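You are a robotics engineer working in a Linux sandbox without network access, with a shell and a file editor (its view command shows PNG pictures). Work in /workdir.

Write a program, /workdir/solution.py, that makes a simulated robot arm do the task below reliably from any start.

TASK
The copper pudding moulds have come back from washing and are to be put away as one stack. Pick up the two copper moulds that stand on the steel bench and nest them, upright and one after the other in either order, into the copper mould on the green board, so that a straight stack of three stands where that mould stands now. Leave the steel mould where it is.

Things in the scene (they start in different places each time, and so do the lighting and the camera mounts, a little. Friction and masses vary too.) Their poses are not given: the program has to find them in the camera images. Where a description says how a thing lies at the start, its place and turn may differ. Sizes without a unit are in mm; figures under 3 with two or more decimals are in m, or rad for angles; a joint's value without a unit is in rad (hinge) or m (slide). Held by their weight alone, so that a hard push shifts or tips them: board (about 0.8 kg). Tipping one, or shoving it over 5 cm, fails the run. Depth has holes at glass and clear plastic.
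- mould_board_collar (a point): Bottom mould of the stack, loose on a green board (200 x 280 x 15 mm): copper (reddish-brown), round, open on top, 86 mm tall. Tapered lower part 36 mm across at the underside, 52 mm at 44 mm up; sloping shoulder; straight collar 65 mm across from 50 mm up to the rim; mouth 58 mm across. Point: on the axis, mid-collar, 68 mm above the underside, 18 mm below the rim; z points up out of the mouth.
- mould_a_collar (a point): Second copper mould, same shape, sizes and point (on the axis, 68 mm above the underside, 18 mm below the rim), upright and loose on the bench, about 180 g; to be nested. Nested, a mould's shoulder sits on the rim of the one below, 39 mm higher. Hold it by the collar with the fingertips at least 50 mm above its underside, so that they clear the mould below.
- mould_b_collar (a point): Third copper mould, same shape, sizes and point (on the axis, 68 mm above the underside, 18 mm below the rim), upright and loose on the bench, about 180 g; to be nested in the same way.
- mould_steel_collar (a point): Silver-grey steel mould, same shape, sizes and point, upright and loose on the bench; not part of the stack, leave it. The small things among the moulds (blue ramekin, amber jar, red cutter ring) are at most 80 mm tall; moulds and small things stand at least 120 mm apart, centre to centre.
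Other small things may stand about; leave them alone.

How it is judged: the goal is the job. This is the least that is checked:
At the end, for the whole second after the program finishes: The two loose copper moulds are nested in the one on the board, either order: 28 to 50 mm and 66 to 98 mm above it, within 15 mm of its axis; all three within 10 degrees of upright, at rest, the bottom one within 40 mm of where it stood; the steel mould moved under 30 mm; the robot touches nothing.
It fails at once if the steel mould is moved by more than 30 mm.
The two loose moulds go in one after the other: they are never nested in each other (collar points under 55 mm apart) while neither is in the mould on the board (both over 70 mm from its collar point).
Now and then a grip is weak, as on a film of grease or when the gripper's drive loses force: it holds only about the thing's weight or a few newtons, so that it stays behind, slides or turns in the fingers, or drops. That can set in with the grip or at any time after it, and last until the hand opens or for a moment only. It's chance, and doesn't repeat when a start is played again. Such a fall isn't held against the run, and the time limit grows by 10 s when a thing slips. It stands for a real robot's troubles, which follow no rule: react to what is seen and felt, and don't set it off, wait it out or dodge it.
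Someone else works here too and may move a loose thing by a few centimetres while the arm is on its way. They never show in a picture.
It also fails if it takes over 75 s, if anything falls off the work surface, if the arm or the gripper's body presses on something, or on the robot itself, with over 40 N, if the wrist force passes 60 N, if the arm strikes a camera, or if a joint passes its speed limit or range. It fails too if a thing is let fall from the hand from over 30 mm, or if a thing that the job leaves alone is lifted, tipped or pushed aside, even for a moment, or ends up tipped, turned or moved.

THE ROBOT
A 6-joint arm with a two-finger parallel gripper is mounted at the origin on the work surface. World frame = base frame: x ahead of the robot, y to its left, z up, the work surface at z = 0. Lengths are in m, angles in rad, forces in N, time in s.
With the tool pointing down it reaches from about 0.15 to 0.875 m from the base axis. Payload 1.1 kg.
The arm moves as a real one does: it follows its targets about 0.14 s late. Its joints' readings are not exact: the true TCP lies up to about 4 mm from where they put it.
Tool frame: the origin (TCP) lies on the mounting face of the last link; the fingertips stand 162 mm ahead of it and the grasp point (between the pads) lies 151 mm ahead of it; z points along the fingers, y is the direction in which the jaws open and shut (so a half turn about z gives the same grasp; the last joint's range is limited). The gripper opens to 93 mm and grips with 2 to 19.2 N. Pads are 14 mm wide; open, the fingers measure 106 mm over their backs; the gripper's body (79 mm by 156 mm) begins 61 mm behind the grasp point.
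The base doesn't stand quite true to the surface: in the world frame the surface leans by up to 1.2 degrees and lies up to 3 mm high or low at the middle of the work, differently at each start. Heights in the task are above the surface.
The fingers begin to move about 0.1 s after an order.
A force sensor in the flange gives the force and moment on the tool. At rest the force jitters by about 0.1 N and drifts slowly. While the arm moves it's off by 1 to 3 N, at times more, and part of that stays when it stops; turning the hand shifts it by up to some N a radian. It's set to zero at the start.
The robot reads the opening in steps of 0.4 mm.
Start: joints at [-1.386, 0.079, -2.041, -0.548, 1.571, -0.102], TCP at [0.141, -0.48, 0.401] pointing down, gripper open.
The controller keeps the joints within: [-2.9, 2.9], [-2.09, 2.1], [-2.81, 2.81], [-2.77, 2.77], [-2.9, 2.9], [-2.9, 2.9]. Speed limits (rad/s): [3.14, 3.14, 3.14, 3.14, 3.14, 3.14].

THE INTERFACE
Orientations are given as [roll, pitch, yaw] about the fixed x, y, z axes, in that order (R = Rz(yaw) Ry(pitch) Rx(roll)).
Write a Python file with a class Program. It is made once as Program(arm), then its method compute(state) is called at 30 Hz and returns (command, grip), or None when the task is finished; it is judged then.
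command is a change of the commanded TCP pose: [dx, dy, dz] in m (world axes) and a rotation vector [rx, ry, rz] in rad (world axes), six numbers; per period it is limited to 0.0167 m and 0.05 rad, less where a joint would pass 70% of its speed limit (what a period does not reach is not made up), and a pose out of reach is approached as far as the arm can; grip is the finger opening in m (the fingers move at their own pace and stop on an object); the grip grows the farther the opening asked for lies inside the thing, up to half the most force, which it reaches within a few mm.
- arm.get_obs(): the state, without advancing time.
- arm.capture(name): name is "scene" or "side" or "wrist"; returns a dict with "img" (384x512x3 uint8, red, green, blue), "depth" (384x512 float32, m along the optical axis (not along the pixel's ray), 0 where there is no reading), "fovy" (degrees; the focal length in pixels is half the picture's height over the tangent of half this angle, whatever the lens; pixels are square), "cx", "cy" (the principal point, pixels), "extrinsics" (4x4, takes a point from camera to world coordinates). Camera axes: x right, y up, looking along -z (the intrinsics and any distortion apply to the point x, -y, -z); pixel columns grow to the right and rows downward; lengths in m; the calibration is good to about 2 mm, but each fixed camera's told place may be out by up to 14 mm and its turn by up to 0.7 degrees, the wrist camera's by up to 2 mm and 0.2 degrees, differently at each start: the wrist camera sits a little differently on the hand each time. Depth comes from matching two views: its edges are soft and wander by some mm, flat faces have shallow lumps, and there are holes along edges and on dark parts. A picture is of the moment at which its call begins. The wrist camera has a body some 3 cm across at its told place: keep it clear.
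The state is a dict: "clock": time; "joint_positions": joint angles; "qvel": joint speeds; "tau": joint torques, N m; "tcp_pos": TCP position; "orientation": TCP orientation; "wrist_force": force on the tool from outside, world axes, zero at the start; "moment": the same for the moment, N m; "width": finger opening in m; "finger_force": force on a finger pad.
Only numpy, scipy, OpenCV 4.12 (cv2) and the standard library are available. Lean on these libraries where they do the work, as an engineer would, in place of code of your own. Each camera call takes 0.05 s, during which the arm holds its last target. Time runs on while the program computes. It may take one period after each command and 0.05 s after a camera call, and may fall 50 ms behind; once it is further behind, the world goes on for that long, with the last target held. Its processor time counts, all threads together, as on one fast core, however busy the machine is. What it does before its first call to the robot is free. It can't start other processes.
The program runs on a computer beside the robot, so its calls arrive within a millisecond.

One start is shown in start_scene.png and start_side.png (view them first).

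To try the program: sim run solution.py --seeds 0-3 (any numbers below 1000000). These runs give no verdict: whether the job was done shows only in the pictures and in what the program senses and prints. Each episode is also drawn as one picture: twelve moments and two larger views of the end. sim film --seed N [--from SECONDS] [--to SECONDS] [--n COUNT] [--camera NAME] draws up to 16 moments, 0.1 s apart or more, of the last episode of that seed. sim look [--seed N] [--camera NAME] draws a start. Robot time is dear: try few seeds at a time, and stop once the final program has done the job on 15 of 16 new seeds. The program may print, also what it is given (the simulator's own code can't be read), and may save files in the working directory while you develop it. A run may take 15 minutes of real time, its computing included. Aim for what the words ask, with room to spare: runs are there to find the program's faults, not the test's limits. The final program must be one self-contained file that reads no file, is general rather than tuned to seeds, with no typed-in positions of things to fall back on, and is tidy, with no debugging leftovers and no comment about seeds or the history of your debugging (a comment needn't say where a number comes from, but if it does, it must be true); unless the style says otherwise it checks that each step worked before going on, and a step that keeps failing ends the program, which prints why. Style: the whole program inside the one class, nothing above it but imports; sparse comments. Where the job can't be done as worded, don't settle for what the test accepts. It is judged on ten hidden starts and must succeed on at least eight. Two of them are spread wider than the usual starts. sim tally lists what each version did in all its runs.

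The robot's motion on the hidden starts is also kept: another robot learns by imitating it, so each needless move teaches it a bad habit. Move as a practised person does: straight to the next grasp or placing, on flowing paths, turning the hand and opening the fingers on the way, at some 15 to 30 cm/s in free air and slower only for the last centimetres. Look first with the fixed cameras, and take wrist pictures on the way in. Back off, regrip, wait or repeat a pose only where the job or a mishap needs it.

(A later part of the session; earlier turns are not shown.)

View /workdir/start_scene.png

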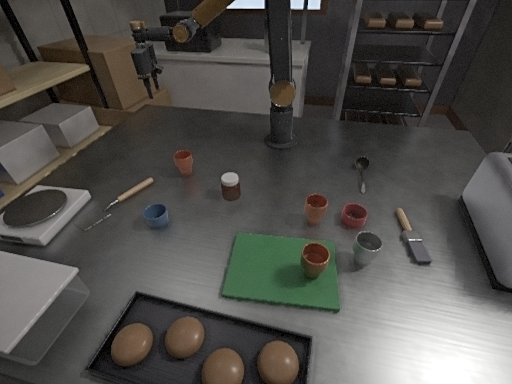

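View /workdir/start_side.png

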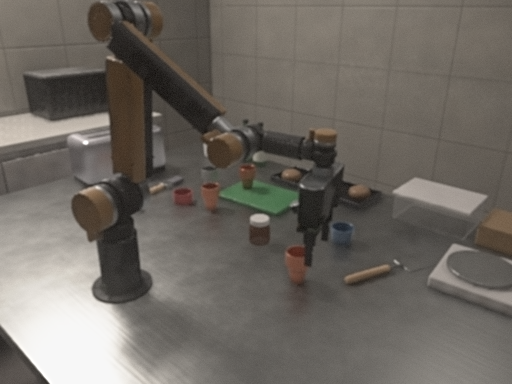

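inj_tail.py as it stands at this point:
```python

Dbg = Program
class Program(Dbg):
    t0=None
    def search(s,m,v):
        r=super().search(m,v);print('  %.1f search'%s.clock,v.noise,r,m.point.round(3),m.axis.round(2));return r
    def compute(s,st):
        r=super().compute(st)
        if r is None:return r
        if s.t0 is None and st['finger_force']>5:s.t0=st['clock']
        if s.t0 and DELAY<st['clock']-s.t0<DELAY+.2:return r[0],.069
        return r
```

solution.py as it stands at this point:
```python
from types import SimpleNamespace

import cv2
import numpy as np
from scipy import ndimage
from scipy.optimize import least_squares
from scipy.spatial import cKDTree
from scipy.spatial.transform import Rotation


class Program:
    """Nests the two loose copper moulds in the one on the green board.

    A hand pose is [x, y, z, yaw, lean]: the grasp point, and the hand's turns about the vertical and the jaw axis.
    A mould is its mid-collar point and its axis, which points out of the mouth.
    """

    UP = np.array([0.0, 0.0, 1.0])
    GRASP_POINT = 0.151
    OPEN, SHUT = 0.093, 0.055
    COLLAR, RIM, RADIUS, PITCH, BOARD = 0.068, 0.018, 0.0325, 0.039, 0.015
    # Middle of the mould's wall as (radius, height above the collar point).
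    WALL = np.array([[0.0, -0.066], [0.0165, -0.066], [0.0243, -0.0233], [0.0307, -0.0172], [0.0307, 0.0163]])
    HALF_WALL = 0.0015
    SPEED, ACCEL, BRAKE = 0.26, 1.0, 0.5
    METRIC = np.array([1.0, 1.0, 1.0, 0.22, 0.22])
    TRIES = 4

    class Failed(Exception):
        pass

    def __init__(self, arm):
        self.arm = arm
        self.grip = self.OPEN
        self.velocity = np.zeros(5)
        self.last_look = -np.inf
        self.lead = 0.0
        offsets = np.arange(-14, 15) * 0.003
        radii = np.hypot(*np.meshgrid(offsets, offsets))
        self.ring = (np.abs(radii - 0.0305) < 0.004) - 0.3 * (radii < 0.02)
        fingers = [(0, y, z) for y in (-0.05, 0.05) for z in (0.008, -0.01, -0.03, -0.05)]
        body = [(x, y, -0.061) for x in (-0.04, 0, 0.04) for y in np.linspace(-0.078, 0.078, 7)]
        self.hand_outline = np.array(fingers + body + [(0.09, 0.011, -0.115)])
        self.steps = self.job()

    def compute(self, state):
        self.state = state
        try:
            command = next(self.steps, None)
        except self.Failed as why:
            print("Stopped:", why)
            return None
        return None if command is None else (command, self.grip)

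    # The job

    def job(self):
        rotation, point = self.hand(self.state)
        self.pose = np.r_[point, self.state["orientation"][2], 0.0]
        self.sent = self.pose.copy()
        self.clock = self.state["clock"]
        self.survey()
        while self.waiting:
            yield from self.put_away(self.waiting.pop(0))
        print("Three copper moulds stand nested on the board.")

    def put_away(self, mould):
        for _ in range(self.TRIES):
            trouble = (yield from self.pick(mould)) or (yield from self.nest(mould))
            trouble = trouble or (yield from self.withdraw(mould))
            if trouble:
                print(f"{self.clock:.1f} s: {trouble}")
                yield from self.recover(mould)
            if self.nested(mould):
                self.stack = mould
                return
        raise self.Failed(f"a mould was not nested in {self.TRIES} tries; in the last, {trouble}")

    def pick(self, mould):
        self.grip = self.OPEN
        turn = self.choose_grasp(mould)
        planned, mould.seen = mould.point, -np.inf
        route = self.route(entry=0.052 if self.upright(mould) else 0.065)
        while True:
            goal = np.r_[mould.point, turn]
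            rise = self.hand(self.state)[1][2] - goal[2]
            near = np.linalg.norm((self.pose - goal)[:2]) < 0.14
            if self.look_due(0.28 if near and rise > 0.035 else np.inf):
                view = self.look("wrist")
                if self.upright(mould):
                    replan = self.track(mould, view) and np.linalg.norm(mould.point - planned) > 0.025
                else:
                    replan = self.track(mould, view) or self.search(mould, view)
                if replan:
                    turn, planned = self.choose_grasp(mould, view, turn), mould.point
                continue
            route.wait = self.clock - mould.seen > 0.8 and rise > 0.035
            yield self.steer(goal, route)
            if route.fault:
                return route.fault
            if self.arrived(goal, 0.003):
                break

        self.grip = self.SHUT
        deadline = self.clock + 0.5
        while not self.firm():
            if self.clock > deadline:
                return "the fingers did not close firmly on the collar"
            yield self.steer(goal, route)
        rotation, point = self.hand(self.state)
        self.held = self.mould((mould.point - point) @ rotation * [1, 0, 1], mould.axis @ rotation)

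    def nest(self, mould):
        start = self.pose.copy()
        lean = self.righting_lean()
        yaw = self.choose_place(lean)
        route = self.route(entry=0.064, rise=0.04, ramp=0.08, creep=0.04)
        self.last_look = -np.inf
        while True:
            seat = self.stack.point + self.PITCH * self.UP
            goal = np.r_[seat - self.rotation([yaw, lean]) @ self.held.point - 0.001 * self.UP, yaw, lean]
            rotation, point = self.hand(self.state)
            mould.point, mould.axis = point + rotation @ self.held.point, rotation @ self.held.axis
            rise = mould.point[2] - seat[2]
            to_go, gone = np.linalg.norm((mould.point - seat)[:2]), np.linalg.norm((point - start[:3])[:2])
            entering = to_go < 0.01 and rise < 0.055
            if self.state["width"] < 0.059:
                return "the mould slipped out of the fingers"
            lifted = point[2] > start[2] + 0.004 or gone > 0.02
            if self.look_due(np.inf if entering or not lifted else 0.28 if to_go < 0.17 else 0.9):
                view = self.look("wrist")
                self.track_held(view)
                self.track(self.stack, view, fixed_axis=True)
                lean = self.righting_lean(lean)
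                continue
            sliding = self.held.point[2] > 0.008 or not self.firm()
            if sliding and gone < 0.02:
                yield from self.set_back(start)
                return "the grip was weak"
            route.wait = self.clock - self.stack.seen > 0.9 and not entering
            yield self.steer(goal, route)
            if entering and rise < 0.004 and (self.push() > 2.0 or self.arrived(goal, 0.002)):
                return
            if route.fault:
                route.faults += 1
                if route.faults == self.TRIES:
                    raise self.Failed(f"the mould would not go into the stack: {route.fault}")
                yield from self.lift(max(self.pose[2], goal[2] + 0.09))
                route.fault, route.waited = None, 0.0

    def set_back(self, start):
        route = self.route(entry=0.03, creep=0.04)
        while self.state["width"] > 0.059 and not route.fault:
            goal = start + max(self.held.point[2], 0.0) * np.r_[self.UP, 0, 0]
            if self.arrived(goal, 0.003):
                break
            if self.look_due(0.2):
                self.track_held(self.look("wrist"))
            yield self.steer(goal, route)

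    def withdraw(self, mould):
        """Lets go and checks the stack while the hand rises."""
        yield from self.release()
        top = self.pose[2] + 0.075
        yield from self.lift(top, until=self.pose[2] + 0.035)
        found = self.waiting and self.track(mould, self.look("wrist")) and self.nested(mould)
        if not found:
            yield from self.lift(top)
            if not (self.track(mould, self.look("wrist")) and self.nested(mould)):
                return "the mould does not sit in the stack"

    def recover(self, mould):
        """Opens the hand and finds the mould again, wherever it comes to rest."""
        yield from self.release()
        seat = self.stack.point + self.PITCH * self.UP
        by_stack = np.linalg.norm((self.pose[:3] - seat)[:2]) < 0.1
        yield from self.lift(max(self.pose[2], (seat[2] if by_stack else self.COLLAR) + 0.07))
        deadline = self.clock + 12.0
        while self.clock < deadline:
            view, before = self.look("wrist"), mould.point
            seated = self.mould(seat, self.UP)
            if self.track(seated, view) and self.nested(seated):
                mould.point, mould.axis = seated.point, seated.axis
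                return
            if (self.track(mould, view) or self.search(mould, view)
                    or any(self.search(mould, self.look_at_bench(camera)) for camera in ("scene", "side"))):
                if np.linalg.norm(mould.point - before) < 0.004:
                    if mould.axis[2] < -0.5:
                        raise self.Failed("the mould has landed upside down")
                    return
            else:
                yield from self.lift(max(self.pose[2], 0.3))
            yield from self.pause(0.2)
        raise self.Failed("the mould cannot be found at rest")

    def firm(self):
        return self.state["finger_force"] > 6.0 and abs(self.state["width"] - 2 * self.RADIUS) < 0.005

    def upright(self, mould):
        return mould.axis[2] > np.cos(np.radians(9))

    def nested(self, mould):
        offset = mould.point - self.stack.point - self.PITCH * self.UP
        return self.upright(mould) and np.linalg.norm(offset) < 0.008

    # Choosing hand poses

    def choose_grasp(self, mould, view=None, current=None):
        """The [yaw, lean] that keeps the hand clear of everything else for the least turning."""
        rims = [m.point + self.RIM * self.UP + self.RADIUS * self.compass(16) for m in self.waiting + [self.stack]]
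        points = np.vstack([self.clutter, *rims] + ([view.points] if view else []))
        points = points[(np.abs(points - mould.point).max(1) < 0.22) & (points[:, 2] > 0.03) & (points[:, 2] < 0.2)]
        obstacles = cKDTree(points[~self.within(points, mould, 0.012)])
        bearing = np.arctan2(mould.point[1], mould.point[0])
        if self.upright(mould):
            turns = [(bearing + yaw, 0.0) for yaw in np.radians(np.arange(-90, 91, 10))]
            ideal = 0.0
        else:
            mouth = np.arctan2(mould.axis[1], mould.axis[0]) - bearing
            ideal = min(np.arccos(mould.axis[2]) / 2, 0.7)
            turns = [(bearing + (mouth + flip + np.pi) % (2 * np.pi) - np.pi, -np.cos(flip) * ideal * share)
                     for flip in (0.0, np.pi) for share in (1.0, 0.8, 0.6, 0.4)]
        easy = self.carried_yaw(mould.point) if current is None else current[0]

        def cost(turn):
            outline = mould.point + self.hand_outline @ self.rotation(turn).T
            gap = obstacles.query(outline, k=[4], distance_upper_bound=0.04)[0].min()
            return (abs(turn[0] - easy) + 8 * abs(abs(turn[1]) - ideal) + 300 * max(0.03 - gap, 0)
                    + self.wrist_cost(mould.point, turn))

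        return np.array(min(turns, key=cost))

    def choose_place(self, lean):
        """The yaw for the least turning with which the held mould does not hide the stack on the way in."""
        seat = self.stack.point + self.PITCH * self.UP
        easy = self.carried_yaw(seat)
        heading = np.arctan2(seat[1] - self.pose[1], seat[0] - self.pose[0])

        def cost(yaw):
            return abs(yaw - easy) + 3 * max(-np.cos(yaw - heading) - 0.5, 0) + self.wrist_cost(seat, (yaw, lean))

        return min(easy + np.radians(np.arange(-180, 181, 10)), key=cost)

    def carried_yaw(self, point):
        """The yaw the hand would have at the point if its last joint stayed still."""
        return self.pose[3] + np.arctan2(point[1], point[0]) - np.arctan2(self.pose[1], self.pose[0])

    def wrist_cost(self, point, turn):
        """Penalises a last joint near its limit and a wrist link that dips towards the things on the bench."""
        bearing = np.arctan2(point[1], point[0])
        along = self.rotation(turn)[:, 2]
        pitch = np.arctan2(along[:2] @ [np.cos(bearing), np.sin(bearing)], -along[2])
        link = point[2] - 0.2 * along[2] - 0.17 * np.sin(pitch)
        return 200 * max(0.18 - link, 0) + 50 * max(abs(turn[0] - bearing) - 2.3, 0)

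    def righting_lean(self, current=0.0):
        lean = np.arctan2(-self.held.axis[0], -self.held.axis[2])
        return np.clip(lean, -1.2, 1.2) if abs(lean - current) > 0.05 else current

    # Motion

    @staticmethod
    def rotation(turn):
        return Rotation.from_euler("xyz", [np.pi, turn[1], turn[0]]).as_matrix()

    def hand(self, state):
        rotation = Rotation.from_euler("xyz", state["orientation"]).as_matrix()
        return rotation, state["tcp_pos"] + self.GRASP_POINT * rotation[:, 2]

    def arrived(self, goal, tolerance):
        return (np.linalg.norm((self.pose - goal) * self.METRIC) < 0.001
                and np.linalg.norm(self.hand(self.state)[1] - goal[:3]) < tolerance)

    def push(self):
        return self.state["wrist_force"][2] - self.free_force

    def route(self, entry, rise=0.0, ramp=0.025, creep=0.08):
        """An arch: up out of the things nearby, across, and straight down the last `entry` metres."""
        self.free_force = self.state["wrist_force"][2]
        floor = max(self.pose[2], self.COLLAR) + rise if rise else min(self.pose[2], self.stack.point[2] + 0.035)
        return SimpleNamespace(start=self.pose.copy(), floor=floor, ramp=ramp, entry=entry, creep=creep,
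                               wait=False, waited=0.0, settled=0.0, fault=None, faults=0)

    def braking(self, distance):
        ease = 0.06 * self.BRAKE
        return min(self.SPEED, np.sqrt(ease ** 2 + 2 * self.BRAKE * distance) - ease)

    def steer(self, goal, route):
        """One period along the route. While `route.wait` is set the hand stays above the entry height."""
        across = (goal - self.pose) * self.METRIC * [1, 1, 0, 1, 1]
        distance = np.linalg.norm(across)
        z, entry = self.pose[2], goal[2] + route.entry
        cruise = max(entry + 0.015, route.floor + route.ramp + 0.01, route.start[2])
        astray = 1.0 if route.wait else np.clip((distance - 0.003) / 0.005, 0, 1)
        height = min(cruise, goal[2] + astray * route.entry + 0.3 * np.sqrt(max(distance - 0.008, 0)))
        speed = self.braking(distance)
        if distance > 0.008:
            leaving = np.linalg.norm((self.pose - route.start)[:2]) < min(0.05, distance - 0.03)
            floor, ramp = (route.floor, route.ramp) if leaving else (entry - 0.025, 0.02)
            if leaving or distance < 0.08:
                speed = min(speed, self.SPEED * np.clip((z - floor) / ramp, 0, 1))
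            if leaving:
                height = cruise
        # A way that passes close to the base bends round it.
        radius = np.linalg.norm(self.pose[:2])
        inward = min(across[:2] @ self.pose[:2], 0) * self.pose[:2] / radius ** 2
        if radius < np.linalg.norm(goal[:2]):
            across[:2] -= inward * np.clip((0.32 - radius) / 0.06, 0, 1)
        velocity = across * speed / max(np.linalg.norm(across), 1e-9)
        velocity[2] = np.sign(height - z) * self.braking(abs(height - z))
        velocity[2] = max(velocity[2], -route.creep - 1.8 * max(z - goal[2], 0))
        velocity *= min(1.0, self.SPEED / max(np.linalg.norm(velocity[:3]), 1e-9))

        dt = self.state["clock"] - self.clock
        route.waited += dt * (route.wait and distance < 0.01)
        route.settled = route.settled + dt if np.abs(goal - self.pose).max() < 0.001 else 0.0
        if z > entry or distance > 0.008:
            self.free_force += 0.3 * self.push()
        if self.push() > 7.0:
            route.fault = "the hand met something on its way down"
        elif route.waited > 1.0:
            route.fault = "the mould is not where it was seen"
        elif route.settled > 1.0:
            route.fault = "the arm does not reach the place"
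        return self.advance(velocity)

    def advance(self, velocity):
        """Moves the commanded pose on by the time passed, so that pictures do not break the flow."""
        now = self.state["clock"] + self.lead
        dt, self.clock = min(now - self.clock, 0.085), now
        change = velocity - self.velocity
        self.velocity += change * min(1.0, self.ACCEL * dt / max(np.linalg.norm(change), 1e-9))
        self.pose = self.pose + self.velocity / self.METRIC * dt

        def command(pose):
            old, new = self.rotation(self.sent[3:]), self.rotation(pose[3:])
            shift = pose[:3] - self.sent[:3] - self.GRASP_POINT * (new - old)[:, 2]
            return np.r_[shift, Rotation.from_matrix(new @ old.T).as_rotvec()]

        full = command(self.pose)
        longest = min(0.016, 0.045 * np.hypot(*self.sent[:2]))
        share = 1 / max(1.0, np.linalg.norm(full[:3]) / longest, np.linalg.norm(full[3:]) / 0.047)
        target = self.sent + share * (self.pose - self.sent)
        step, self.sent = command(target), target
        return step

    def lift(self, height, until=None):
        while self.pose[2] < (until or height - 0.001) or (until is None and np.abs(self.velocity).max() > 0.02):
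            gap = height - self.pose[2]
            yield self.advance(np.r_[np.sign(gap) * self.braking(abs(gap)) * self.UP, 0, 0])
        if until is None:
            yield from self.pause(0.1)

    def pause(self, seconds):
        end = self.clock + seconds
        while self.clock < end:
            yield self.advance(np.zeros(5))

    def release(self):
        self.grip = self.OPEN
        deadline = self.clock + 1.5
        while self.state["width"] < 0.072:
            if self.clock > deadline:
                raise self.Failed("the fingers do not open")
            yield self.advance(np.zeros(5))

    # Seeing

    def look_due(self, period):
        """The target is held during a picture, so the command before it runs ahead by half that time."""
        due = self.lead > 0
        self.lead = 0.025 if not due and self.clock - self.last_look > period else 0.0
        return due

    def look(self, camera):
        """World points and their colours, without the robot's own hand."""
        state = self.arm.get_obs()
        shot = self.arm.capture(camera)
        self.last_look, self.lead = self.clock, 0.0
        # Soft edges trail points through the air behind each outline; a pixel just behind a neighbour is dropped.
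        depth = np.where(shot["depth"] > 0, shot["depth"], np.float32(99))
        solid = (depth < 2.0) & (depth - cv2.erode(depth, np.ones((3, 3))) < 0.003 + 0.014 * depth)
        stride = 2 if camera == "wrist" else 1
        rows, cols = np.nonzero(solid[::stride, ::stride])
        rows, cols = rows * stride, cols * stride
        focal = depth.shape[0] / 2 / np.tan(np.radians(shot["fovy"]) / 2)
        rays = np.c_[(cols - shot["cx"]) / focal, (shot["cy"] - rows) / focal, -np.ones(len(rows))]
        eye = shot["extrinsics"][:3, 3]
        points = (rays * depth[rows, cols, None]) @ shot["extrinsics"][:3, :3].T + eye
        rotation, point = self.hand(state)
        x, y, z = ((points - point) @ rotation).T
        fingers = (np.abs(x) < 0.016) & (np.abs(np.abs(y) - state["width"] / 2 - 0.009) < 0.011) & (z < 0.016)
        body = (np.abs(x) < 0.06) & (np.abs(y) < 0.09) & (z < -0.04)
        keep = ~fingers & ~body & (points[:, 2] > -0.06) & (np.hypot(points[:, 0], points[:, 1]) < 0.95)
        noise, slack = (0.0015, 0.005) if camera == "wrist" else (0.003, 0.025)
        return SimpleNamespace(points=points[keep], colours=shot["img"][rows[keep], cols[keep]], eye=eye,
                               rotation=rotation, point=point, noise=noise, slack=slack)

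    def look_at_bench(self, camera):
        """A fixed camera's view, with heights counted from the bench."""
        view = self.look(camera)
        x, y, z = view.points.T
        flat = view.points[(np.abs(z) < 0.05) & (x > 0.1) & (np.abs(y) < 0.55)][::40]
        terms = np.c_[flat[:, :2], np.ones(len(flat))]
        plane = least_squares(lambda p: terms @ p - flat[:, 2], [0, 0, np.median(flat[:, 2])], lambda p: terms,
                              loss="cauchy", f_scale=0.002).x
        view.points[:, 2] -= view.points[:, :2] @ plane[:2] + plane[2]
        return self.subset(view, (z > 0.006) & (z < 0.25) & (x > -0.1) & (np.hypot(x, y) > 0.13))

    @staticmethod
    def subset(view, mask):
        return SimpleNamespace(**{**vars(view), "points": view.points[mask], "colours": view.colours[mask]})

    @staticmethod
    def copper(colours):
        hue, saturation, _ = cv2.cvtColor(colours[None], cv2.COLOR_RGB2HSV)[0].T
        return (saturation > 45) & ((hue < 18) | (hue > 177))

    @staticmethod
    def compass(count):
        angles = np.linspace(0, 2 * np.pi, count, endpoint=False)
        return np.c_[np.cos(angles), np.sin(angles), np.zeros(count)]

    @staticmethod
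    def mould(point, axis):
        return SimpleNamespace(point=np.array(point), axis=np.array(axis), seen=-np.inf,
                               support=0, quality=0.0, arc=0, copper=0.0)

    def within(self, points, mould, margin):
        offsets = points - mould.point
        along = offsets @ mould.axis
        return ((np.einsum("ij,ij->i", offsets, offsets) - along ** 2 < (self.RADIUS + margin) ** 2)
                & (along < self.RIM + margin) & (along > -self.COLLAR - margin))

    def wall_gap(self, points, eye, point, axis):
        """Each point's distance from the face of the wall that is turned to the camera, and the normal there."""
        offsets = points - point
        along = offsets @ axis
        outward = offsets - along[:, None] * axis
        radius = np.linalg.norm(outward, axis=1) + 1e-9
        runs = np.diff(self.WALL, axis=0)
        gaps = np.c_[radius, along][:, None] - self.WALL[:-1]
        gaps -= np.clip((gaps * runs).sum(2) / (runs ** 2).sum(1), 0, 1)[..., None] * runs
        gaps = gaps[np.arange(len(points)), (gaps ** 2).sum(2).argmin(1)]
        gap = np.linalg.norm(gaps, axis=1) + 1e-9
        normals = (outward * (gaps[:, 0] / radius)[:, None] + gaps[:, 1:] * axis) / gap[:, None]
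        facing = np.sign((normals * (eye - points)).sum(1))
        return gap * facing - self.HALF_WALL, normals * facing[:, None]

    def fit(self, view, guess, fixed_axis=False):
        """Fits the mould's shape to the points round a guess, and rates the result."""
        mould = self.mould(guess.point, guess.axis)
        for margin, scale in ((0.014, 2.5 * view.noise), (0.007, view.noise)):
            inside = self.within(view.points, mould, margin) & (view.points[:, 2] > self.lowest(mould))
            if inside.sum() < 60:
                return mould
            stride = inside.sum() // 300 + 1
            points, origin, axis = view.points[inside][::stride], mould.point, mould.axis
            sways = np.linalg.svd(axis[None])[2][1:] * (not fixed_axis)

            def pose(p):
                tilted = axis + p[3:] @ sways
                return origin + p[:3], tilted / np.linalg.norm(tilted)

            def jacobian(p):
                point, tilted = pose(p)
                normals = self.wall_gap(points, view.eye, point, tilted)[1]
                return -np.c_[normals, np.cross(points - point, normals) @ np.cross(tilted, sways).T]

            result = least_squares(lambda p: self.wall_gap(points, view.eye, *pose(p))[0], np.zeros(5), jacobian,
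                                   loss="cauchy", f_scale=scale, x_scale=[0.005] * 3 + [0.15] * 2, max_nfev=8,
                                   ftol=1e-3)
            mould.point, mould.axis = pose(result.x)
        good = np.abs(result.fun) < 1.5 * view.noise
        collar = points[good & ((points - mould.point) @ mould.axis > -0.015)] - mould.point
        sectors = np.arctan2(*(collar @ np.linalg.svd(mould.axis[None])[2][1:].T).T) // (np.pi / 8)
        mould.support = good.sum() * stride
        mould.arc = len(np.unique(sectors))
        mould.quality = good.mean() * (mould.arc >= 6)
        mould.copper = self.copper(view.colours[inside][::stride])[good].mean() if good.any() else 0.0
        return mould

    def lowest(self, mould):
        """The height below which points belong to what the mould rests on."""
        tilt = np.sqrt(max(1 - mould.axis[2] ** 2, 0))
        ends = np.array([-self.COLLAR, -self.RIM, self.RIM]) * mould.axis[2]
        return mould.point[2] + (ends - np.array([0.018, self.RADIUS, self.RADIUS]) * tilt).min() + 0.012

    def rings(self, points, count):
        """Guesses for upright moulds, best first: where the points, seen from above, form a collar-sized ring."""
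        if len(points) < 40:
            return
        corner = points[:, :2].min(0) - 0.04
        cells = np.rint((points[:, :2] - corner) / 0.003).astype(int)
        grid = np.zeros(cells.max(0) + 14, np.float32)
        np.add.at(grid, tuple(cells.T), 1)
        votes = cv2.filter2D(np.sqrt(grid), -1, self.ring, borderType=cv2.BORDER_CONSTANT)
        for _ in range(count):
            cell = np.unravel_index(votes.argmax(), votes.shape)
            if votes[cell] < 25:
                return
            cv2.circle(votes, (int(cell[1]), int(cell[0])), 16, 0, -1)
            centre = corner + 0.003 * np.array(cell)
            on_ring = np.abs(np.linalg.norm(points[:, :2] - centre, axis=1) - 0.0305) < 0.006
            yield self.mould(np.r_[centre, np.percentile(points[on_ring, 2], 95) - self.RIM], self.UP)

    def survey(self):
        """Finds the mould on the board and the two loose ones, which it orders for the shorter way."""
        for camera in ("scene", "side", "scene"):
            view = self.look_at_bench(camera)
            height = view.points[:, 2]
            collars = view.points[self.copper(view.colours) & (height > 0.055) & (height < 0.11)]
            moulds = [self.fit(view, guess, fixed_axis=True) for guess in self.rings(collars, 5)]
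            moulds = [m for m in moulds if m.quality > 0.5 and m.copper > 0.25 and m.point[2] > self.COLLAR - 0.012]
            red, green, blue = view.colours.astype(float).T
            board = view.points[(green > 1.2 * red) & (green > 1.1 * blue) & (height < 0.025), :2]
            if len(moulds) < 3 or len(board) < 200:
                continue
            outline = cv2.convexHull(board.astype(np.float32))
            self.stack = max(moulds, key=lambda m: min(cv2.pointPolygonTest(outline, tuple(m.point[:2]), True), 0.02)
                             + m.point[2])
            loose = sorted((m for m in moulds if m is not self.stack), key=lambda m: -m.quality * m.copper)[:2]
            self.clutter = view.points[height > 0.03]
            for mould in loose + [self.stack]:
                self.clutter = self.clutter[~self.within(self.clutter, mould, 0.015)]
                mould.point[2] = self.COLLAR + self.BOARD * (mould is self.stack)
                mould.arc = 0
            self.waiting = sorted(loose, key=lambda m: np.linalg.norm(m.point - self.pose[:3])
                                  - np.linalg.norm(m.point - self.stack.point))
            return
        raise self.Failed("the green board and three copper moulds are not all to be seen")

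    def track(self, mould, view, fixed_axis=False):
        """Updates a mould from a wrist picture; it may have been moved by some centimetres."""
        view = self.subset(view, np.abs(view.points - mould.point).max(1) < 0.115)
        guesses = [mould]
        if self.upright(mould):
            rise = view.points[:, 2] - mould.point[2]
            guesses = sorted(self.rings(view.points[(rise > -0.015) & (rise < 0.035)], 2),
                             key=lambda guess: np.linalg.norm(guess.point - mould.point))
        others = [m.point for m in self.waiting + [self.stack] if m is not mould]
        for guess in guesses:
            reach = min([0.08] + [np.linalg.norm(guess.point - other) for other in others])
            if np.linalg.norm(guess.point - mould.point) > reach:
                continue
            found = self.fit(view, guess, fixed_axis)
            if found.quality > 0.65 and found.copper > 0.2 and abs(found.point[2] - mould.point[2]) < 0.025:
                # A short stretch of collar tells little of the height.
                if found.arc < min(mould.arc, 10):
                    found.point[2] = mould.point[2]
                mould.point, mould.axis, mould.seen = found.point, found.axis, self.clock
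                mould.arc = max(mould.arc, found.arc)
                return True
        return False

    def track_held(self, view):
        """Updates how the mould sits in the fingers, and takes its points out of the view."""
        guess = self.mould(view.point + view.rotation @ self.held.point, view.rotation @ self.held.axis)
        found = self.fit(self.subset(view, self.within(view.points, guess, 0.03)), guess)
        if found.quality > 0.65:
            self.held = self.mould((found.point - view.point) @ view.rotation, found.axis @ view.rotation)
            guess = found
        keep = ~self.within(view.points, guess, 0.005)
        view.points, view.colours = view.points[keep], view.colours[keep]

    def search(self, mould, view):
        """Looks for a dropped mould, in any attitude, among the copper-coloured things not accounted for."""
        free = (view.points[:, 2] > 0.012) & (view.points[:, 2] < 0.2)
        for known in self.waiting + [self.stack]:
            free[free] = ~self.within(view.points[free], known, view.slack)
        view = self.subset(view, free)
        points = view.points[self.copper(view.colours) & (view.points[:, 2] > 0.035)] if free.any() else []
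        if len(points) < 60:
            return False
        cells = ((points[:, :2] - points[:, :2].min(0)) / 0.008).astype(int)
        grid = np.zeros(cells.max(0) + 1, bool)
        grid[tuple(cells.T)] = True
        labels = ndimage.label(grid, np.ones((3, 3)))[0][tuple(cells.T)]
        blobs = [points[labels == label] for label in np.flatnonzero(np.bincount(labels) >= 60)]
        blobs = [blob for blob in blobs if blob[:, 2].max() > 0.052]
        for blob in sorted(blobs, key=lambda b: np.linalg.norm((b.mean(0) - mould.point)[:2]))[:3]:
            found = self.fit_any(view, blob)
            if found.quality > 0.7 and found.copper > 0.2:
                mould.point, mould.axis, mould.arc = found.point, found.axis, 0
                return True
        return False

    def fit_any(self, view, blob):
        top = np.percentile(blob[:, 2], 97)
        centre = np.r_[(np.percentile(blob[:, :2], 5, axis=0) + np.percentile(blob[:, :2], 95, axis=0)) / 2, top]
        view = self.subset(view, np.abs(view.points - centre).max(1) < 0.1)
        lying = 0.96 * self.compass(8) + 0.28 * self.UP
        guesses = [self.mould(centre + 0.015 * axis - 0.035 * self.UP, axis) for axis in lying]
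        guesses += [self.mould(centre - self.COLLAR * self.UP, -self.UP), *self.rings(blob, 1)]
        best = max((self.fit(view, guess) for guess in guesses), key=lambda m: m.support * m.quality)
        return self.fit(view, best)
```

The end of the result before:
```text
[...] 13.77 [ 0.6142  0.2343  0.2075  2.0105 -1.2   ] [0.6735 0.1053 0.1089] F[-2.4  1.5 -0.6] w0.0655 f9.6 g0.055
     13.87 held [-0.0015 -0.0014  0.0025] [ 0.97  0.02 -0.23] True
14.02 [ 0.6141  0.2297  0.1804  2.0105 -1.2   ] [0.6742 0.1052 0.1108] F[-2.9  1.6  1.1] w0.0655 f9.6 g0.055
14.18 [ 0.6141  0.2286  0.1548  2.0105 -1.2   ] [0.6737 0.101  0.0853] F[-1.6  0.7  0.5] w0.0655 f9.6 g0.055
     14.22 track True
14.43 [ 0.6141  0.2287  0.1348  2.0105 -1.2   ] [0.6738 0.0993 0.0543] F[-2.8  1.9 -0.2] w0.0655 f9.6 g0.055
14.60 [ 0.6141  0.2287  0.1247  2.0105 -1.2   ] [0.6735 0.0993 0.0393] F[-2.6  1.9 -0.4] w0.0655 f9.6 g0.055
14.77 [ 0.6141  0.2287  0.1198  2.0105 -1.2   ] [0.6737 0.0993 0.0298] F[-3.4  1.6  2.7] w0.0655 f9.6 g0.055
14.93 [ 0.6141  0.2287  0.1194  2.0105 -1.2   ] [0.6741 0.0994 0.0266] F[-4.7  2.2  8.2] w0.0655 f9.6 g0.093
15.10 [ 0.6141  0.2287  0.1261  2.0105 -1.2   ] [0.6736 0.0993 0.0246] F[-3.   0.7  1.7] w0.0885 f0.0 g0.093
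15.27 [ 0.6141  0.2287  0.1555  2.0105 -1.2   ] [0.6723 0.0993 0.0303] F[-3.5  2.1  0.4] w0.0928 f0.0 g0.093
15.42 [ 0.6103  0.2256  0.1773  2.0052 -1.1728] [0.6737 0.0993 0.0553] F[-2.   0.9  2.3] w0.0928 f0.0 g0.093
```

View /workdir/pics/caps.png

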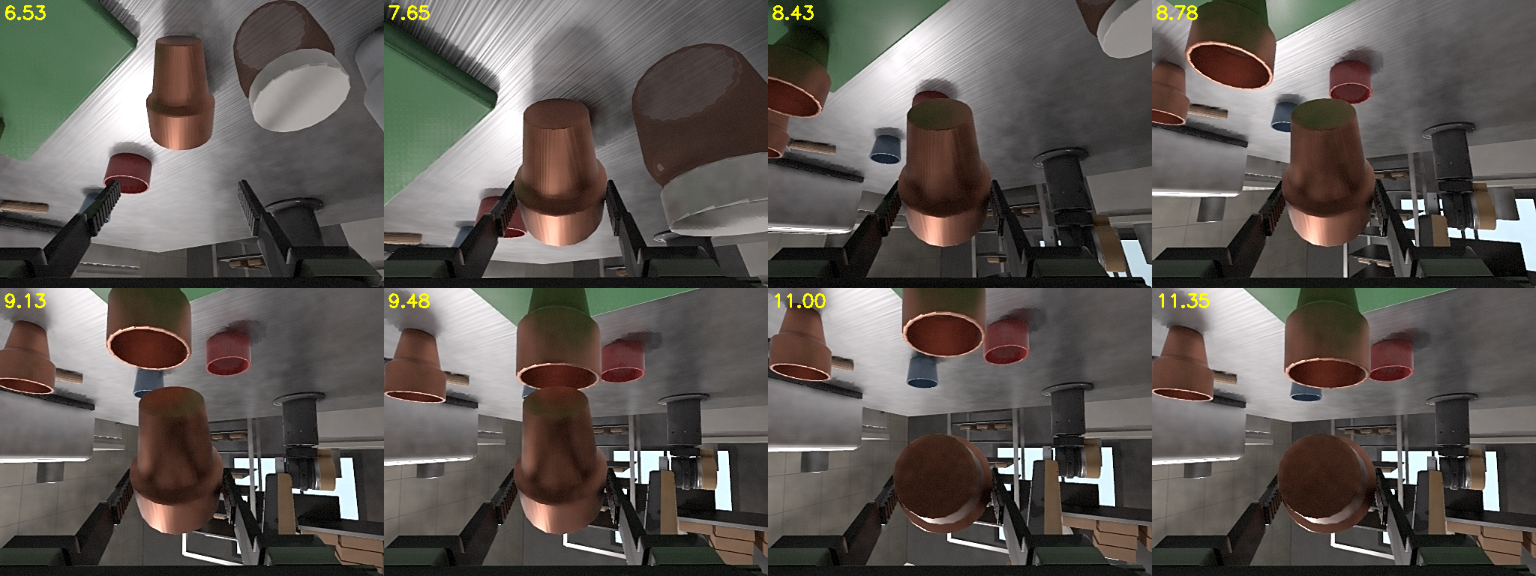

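```bash
cd /workdir; python3 - <<'E'
s=open('solution.py').read()
def rep(a,b):
    global s
    assert s.count(a)==1,(s.count(a),a)
    s=s.replace(a,b)
def between(a,b,new):
    global s
    i=s.index(a);j=s.index(b,i);s=s[:i]+new+s[j:]
rep("-np.cos(flip) * ideal * share","np.cos(flip) * ideal * share")
rep("np.clip(lean, -1.2, 1.2)","np.clip(lean, -1.35, 1.35)")
rep("good.mean() * (mould.arc >= 6)","good.mean() * (mould.arc >= 6 or mould.support > 1500)")
rep("return self.upright(mould) and np.linalg.norm(offset) < 0.008","return mould.axis[2] > np.cos(np.radians(6)) and np.linalg.norm(offset) < 0.008")
rep('''+ 300 * max(0.03 - gap, 0)
                    + self.wrist_cost(mould.point, turn))''','''+ 300 * max(0.03 - gap, 0)
                    + 0.5 * (turn[1] > 0) + self.wrist_cost(mould.point, turn))''')
between("    def nest(","    def set_back(",'''    def nest(self, mould):
        start, began = self.pose.copy(), self.clock
        lean = self.righting_lean()
        yaw = self.choose_place(lean)
        route = self.route(entry=0.064, rise=0.04, ramp=0.08, creep=0.04)
        self.last_look, cleared, faults = -np.inf, False, 0
        while self.state["width"] > 0.059:
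            seat = self.stack.point + self.PITCH * self.UP
            goal = np.r_[seat - self.rotation([yaw, lean]) @ self.held.point - 0.001 * self.UP, yaw, lean]
            rotation, point = self.hand(self.state)
            mould.point, mould.axis = point + rotation @ self.held.point, rotation @ self.held.axis
            rise = mould.point[2] - seat[2]
            to_go, gone = np.linalg.norm((mould.point - seat)[:2]), np.linalg.norm((point - start[:3])[:2])
            cleared = cleared or rise > 0.055
            entering = cleared and to_go < 0.01 and rise < 0.055

            lifted = cleared or point[2] > start[2] + 0.004
            if self.look_due(np.inf if entering or not lifted else 0.28 if to_go < 0.17 else 0.9):
                view = self.look("wrist")
                self.track_held(view)
                self.track(self.stack, view, fixed_axis=True)
                lean = self.righting_lean(lean)
                continue
            sliding = self.held.point[2] > 0.008 or not self.firm()
            if sliding and gone < 0.02 and not cleared:
                yield from self.set_back(start)
                return "the grip was weak"

            unsure = self.stack.seen < began or (self.clock - self.stack.seen > 0.9 and route.waited < 0.3)
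            route.wait = not cleared or (unsure and not entering)
            yield self.steer(goal, route)
            if entering and rise < 0.004 and (self.push() > 2.0 or self.arrived(goal, 0.002)):
                return None
            if route.fault:
                faults += 1
                if faults == self.TRIES:
                    raise self.Failed(f"the mould would not go into the stack: {route.fault}")
                yield from self.lift(goal[2] + 0.06 + 0.04 * faults)
                route.fault, route.waited = None, 0.0
        return "the mould slipped out of the fingers"

''')
rep("fault=None, faults=0)","fault=None)")
open('solution.py','w').write(s)
E
cat > inj_tail.py <<'E'

Dbg = Program
class Program(Dbg):
    t0=None;n=0;was=False
    def search(s,m,v):
        r=super().search(m,v);print('  %.1f search'%s.clock,v.noise,r,m.point.round(3),m.axis.round(2));return r
    def recover(s,m):
        yield from super().recover(m)
        s.arm.capture('scene');s.arm.capture('side');s.ev('truth',m.point,m.axis)
    def compute(s,st):
        r=super().compute(st)
        if r is None:return r
        shut=r[1]<.06
        if shut and not s.was:s.n+=1;s.t0=None
        s.was=shut
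        if s.t0 is None and shut and st['finger_force']>5:s.t0=st['clock']
        d=DELAY.get(s.n)
        if s.t0 and d is not None and d[0]<=st['clock']-s.t0<d[0]+d[1]:return r[0],.069
        return r
E
(cat solution.py dbg_tail.py inj_tail.py; echo 'DELAY={1:(1.1,.2),3:(0.0,.3)}') > inj.py; sim run inj.py --seeds 0-1
```

```text
seed 0: ran (22.69 s, 0.07 s of it while the program computed)
  peaks (forces smoothed over 0.04 s; joint_speed as a share of its limit): {'wrist_N': 9.06, 'joint_speed': 0.59}
  printed:
      0.0 grasp [ 0.498 -0.305  0.068] [0. 0. 1.] [-0.55  0.  ]
      4.3 held True [-0.0005  0.0005  0.0044] [ 0.01  0.   -1.  ]
    4.5 s: the mould slipped out of the fingers
      4.9 search 0.0015 True [ 0.465 -0.055  0.037] [-0.71  0.65  0.28]
      5.1 check [-0.1305 -0.1856 -0.0466] [-0.709  0.649  0.276]
      5.1 grasp [ 0.465 -0.055  0.036] [-0.71  0.65  0.28] [-0.74 -0.26]
      5.5 grasp [ 0.465 -0.055  0.036] [-0.71  0.65  0.28] [-0.74 -0.26]
      5.8 grasp [ 0.465 -0.054  0.036] [-0.7   0.66  0.27] [-0.75 -0.26]
      6.2 grasp [ 0.466 -0.054  0.036] [-0.71  0.65  0.28] [-0.75 -0.26]
      6.5 grasp [ 0.466 -0.053  0.036] [-0.7   0.65  0.28] [-0.75 -0.26]
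      10.9 check [ 0.0012 -0.0006  0.0417] [-0.207  0.098  0.973]
      11.4 check [ 0.0013 -0.0008  0.0447] [-0.191  0.114  0.975]
    11.4 s: the mould does not sit in the stack
      11.5 check [ 0.0012 -0.0007  0.0451] [-0.205  0.081  0.975]
      11.5 check [ 0.0011 -0.0007  0.0446] [-0.209  0.09   0.974]
      11.5 grasp [0.6   0.129 0.131] [-0.21  0.09  0.97] [-0.4  -0.11]
      11.8 grasp [0.6   0.129 0.13 ] [-0.2   0.09  0.98] [-0.45 -0.11]
      12.2 grasp [0.6   0.129 0.126] [-0.18  0.09  0.98] [-0.47 -0.1 ]
      12.5 grasp [0.598 0.13  0.126] [-0.  0.  1.] [-0.48  0.  ]
      14.3 held True [-0.0014  0.0006  0.0061] [ 0.01 -0.01 -1.  ]
    14.3 s: the grip was weak
      15.3 check [-0.0011 -0.0003  0.0391] [0.007 0.013 1.   ]
      15.3 check [-0.0011 -0.0003  0.0391] [0.007 0.013 1.   ]
      15.3 grasp [0.575 0.359 0.068] [0. 0. 1.] [-0.14  0.  ]
      21.2 check [0.0004 0.0005 0.0395] [0.002 0.003 1.   ]
      21.2 check [0.0004 0.0005 0.0395] [0.002 0.003 1.   ]
    Three copper moulds stand nested on the board.
    log 58801
seed 1: ran (21.68 s)
  peaks (forces smoothed over 0.04 s; joint_speed as a share of its limit): {'wrist_N': 18.79, 'joint_speed': 0.32}
  printed:
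      0.0 grasp [ 0.507 -0.372  0.068] [0. 0. 1.] [-0.63  0.  ]
      4.2 held True [-0.0008 -0.0012  0.0049] [ 0.02 -0.01 -1.  ]
    4.4 s: the mould slipped out of the fingers
      4.8 search 0.0015 True [ 0.581 -0.078  0.034] [0.4  0.88 0.25]
      5.0 check [-0.0365 -0.326  -0.0499] [0.399 0.881 0.254]
      5.0 grasp [ 0.581 -0.078  0.033] [0.4  0.88 0.25] [1.15 0.66]
      5.3 grasp [ 0.58  -0.078  0.033] [0.39 0.89 0.25] [1.16 0.66]
      5.7 grasp [ 0.58  -0.078  0.034] [0.39 0.88 0.26] [1.16 0.65]
      6.0 grasp [ 0.58  -0.078  0.034] [0.39 0.89 0.25] [1.16 0.66]
      6.4 grasp [ 0.58  -0.079  0.034] [0.39 0.89 0.26] [1.16 0.66]
      6.7 grasp [ 0.581 -0.078  0.035] [0.39 0.89 0.25] [1.16 0.66]
      7.1 grasp [ 0.581 -0.078  0.035] [0.39 0.89 0.25] [1.16 0.66]
      8.0 held True [ 0.0033 -0.0012  0.0026] [ 0.54  0.   -0.84]
      9.0 held True [ 0.0051 -0.001   0.004 ] [ 0.47  0.01 -0.88]
      11.6 check [0.0015 0.0003 0.0401] [0.014 0.027 1.   ]
      11.6 check [0.0015 0.0003 0.0401] [0.014 0.027 1.   ]
      11.6 grasp [0.446 0.093 0.068] [0. 0. 1.] [1.43 0.  ]
      14.5 held True [ 0.0008 -0.0017  0.0136] [ 0.01  0.03 -1.  ]
    14.6 s: the grip was weak
      15.5 check [-0.1715 -0.154  -0.0506] [ 0.023 -0.005  1.   ]
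      15.5 grasp [0.44  0.092 0.069] [ 0.02 -0.    1.  ] [1.43 0.  ]
      20.3 check [0.0009 0.0005 0.0394] [0.02  0.014 1.   ]
      20.3 check [0.0009 0.0005 0.0394] [0.02  0.014 1.   ]
    Three copper moulds stand nested on the board.
    log 56512
seed 0 drawn, picture: /workdir/pics/film_20_0.png
seed 1 drawn, picture: /workdir/pics/film_20_1.png
2 run
```

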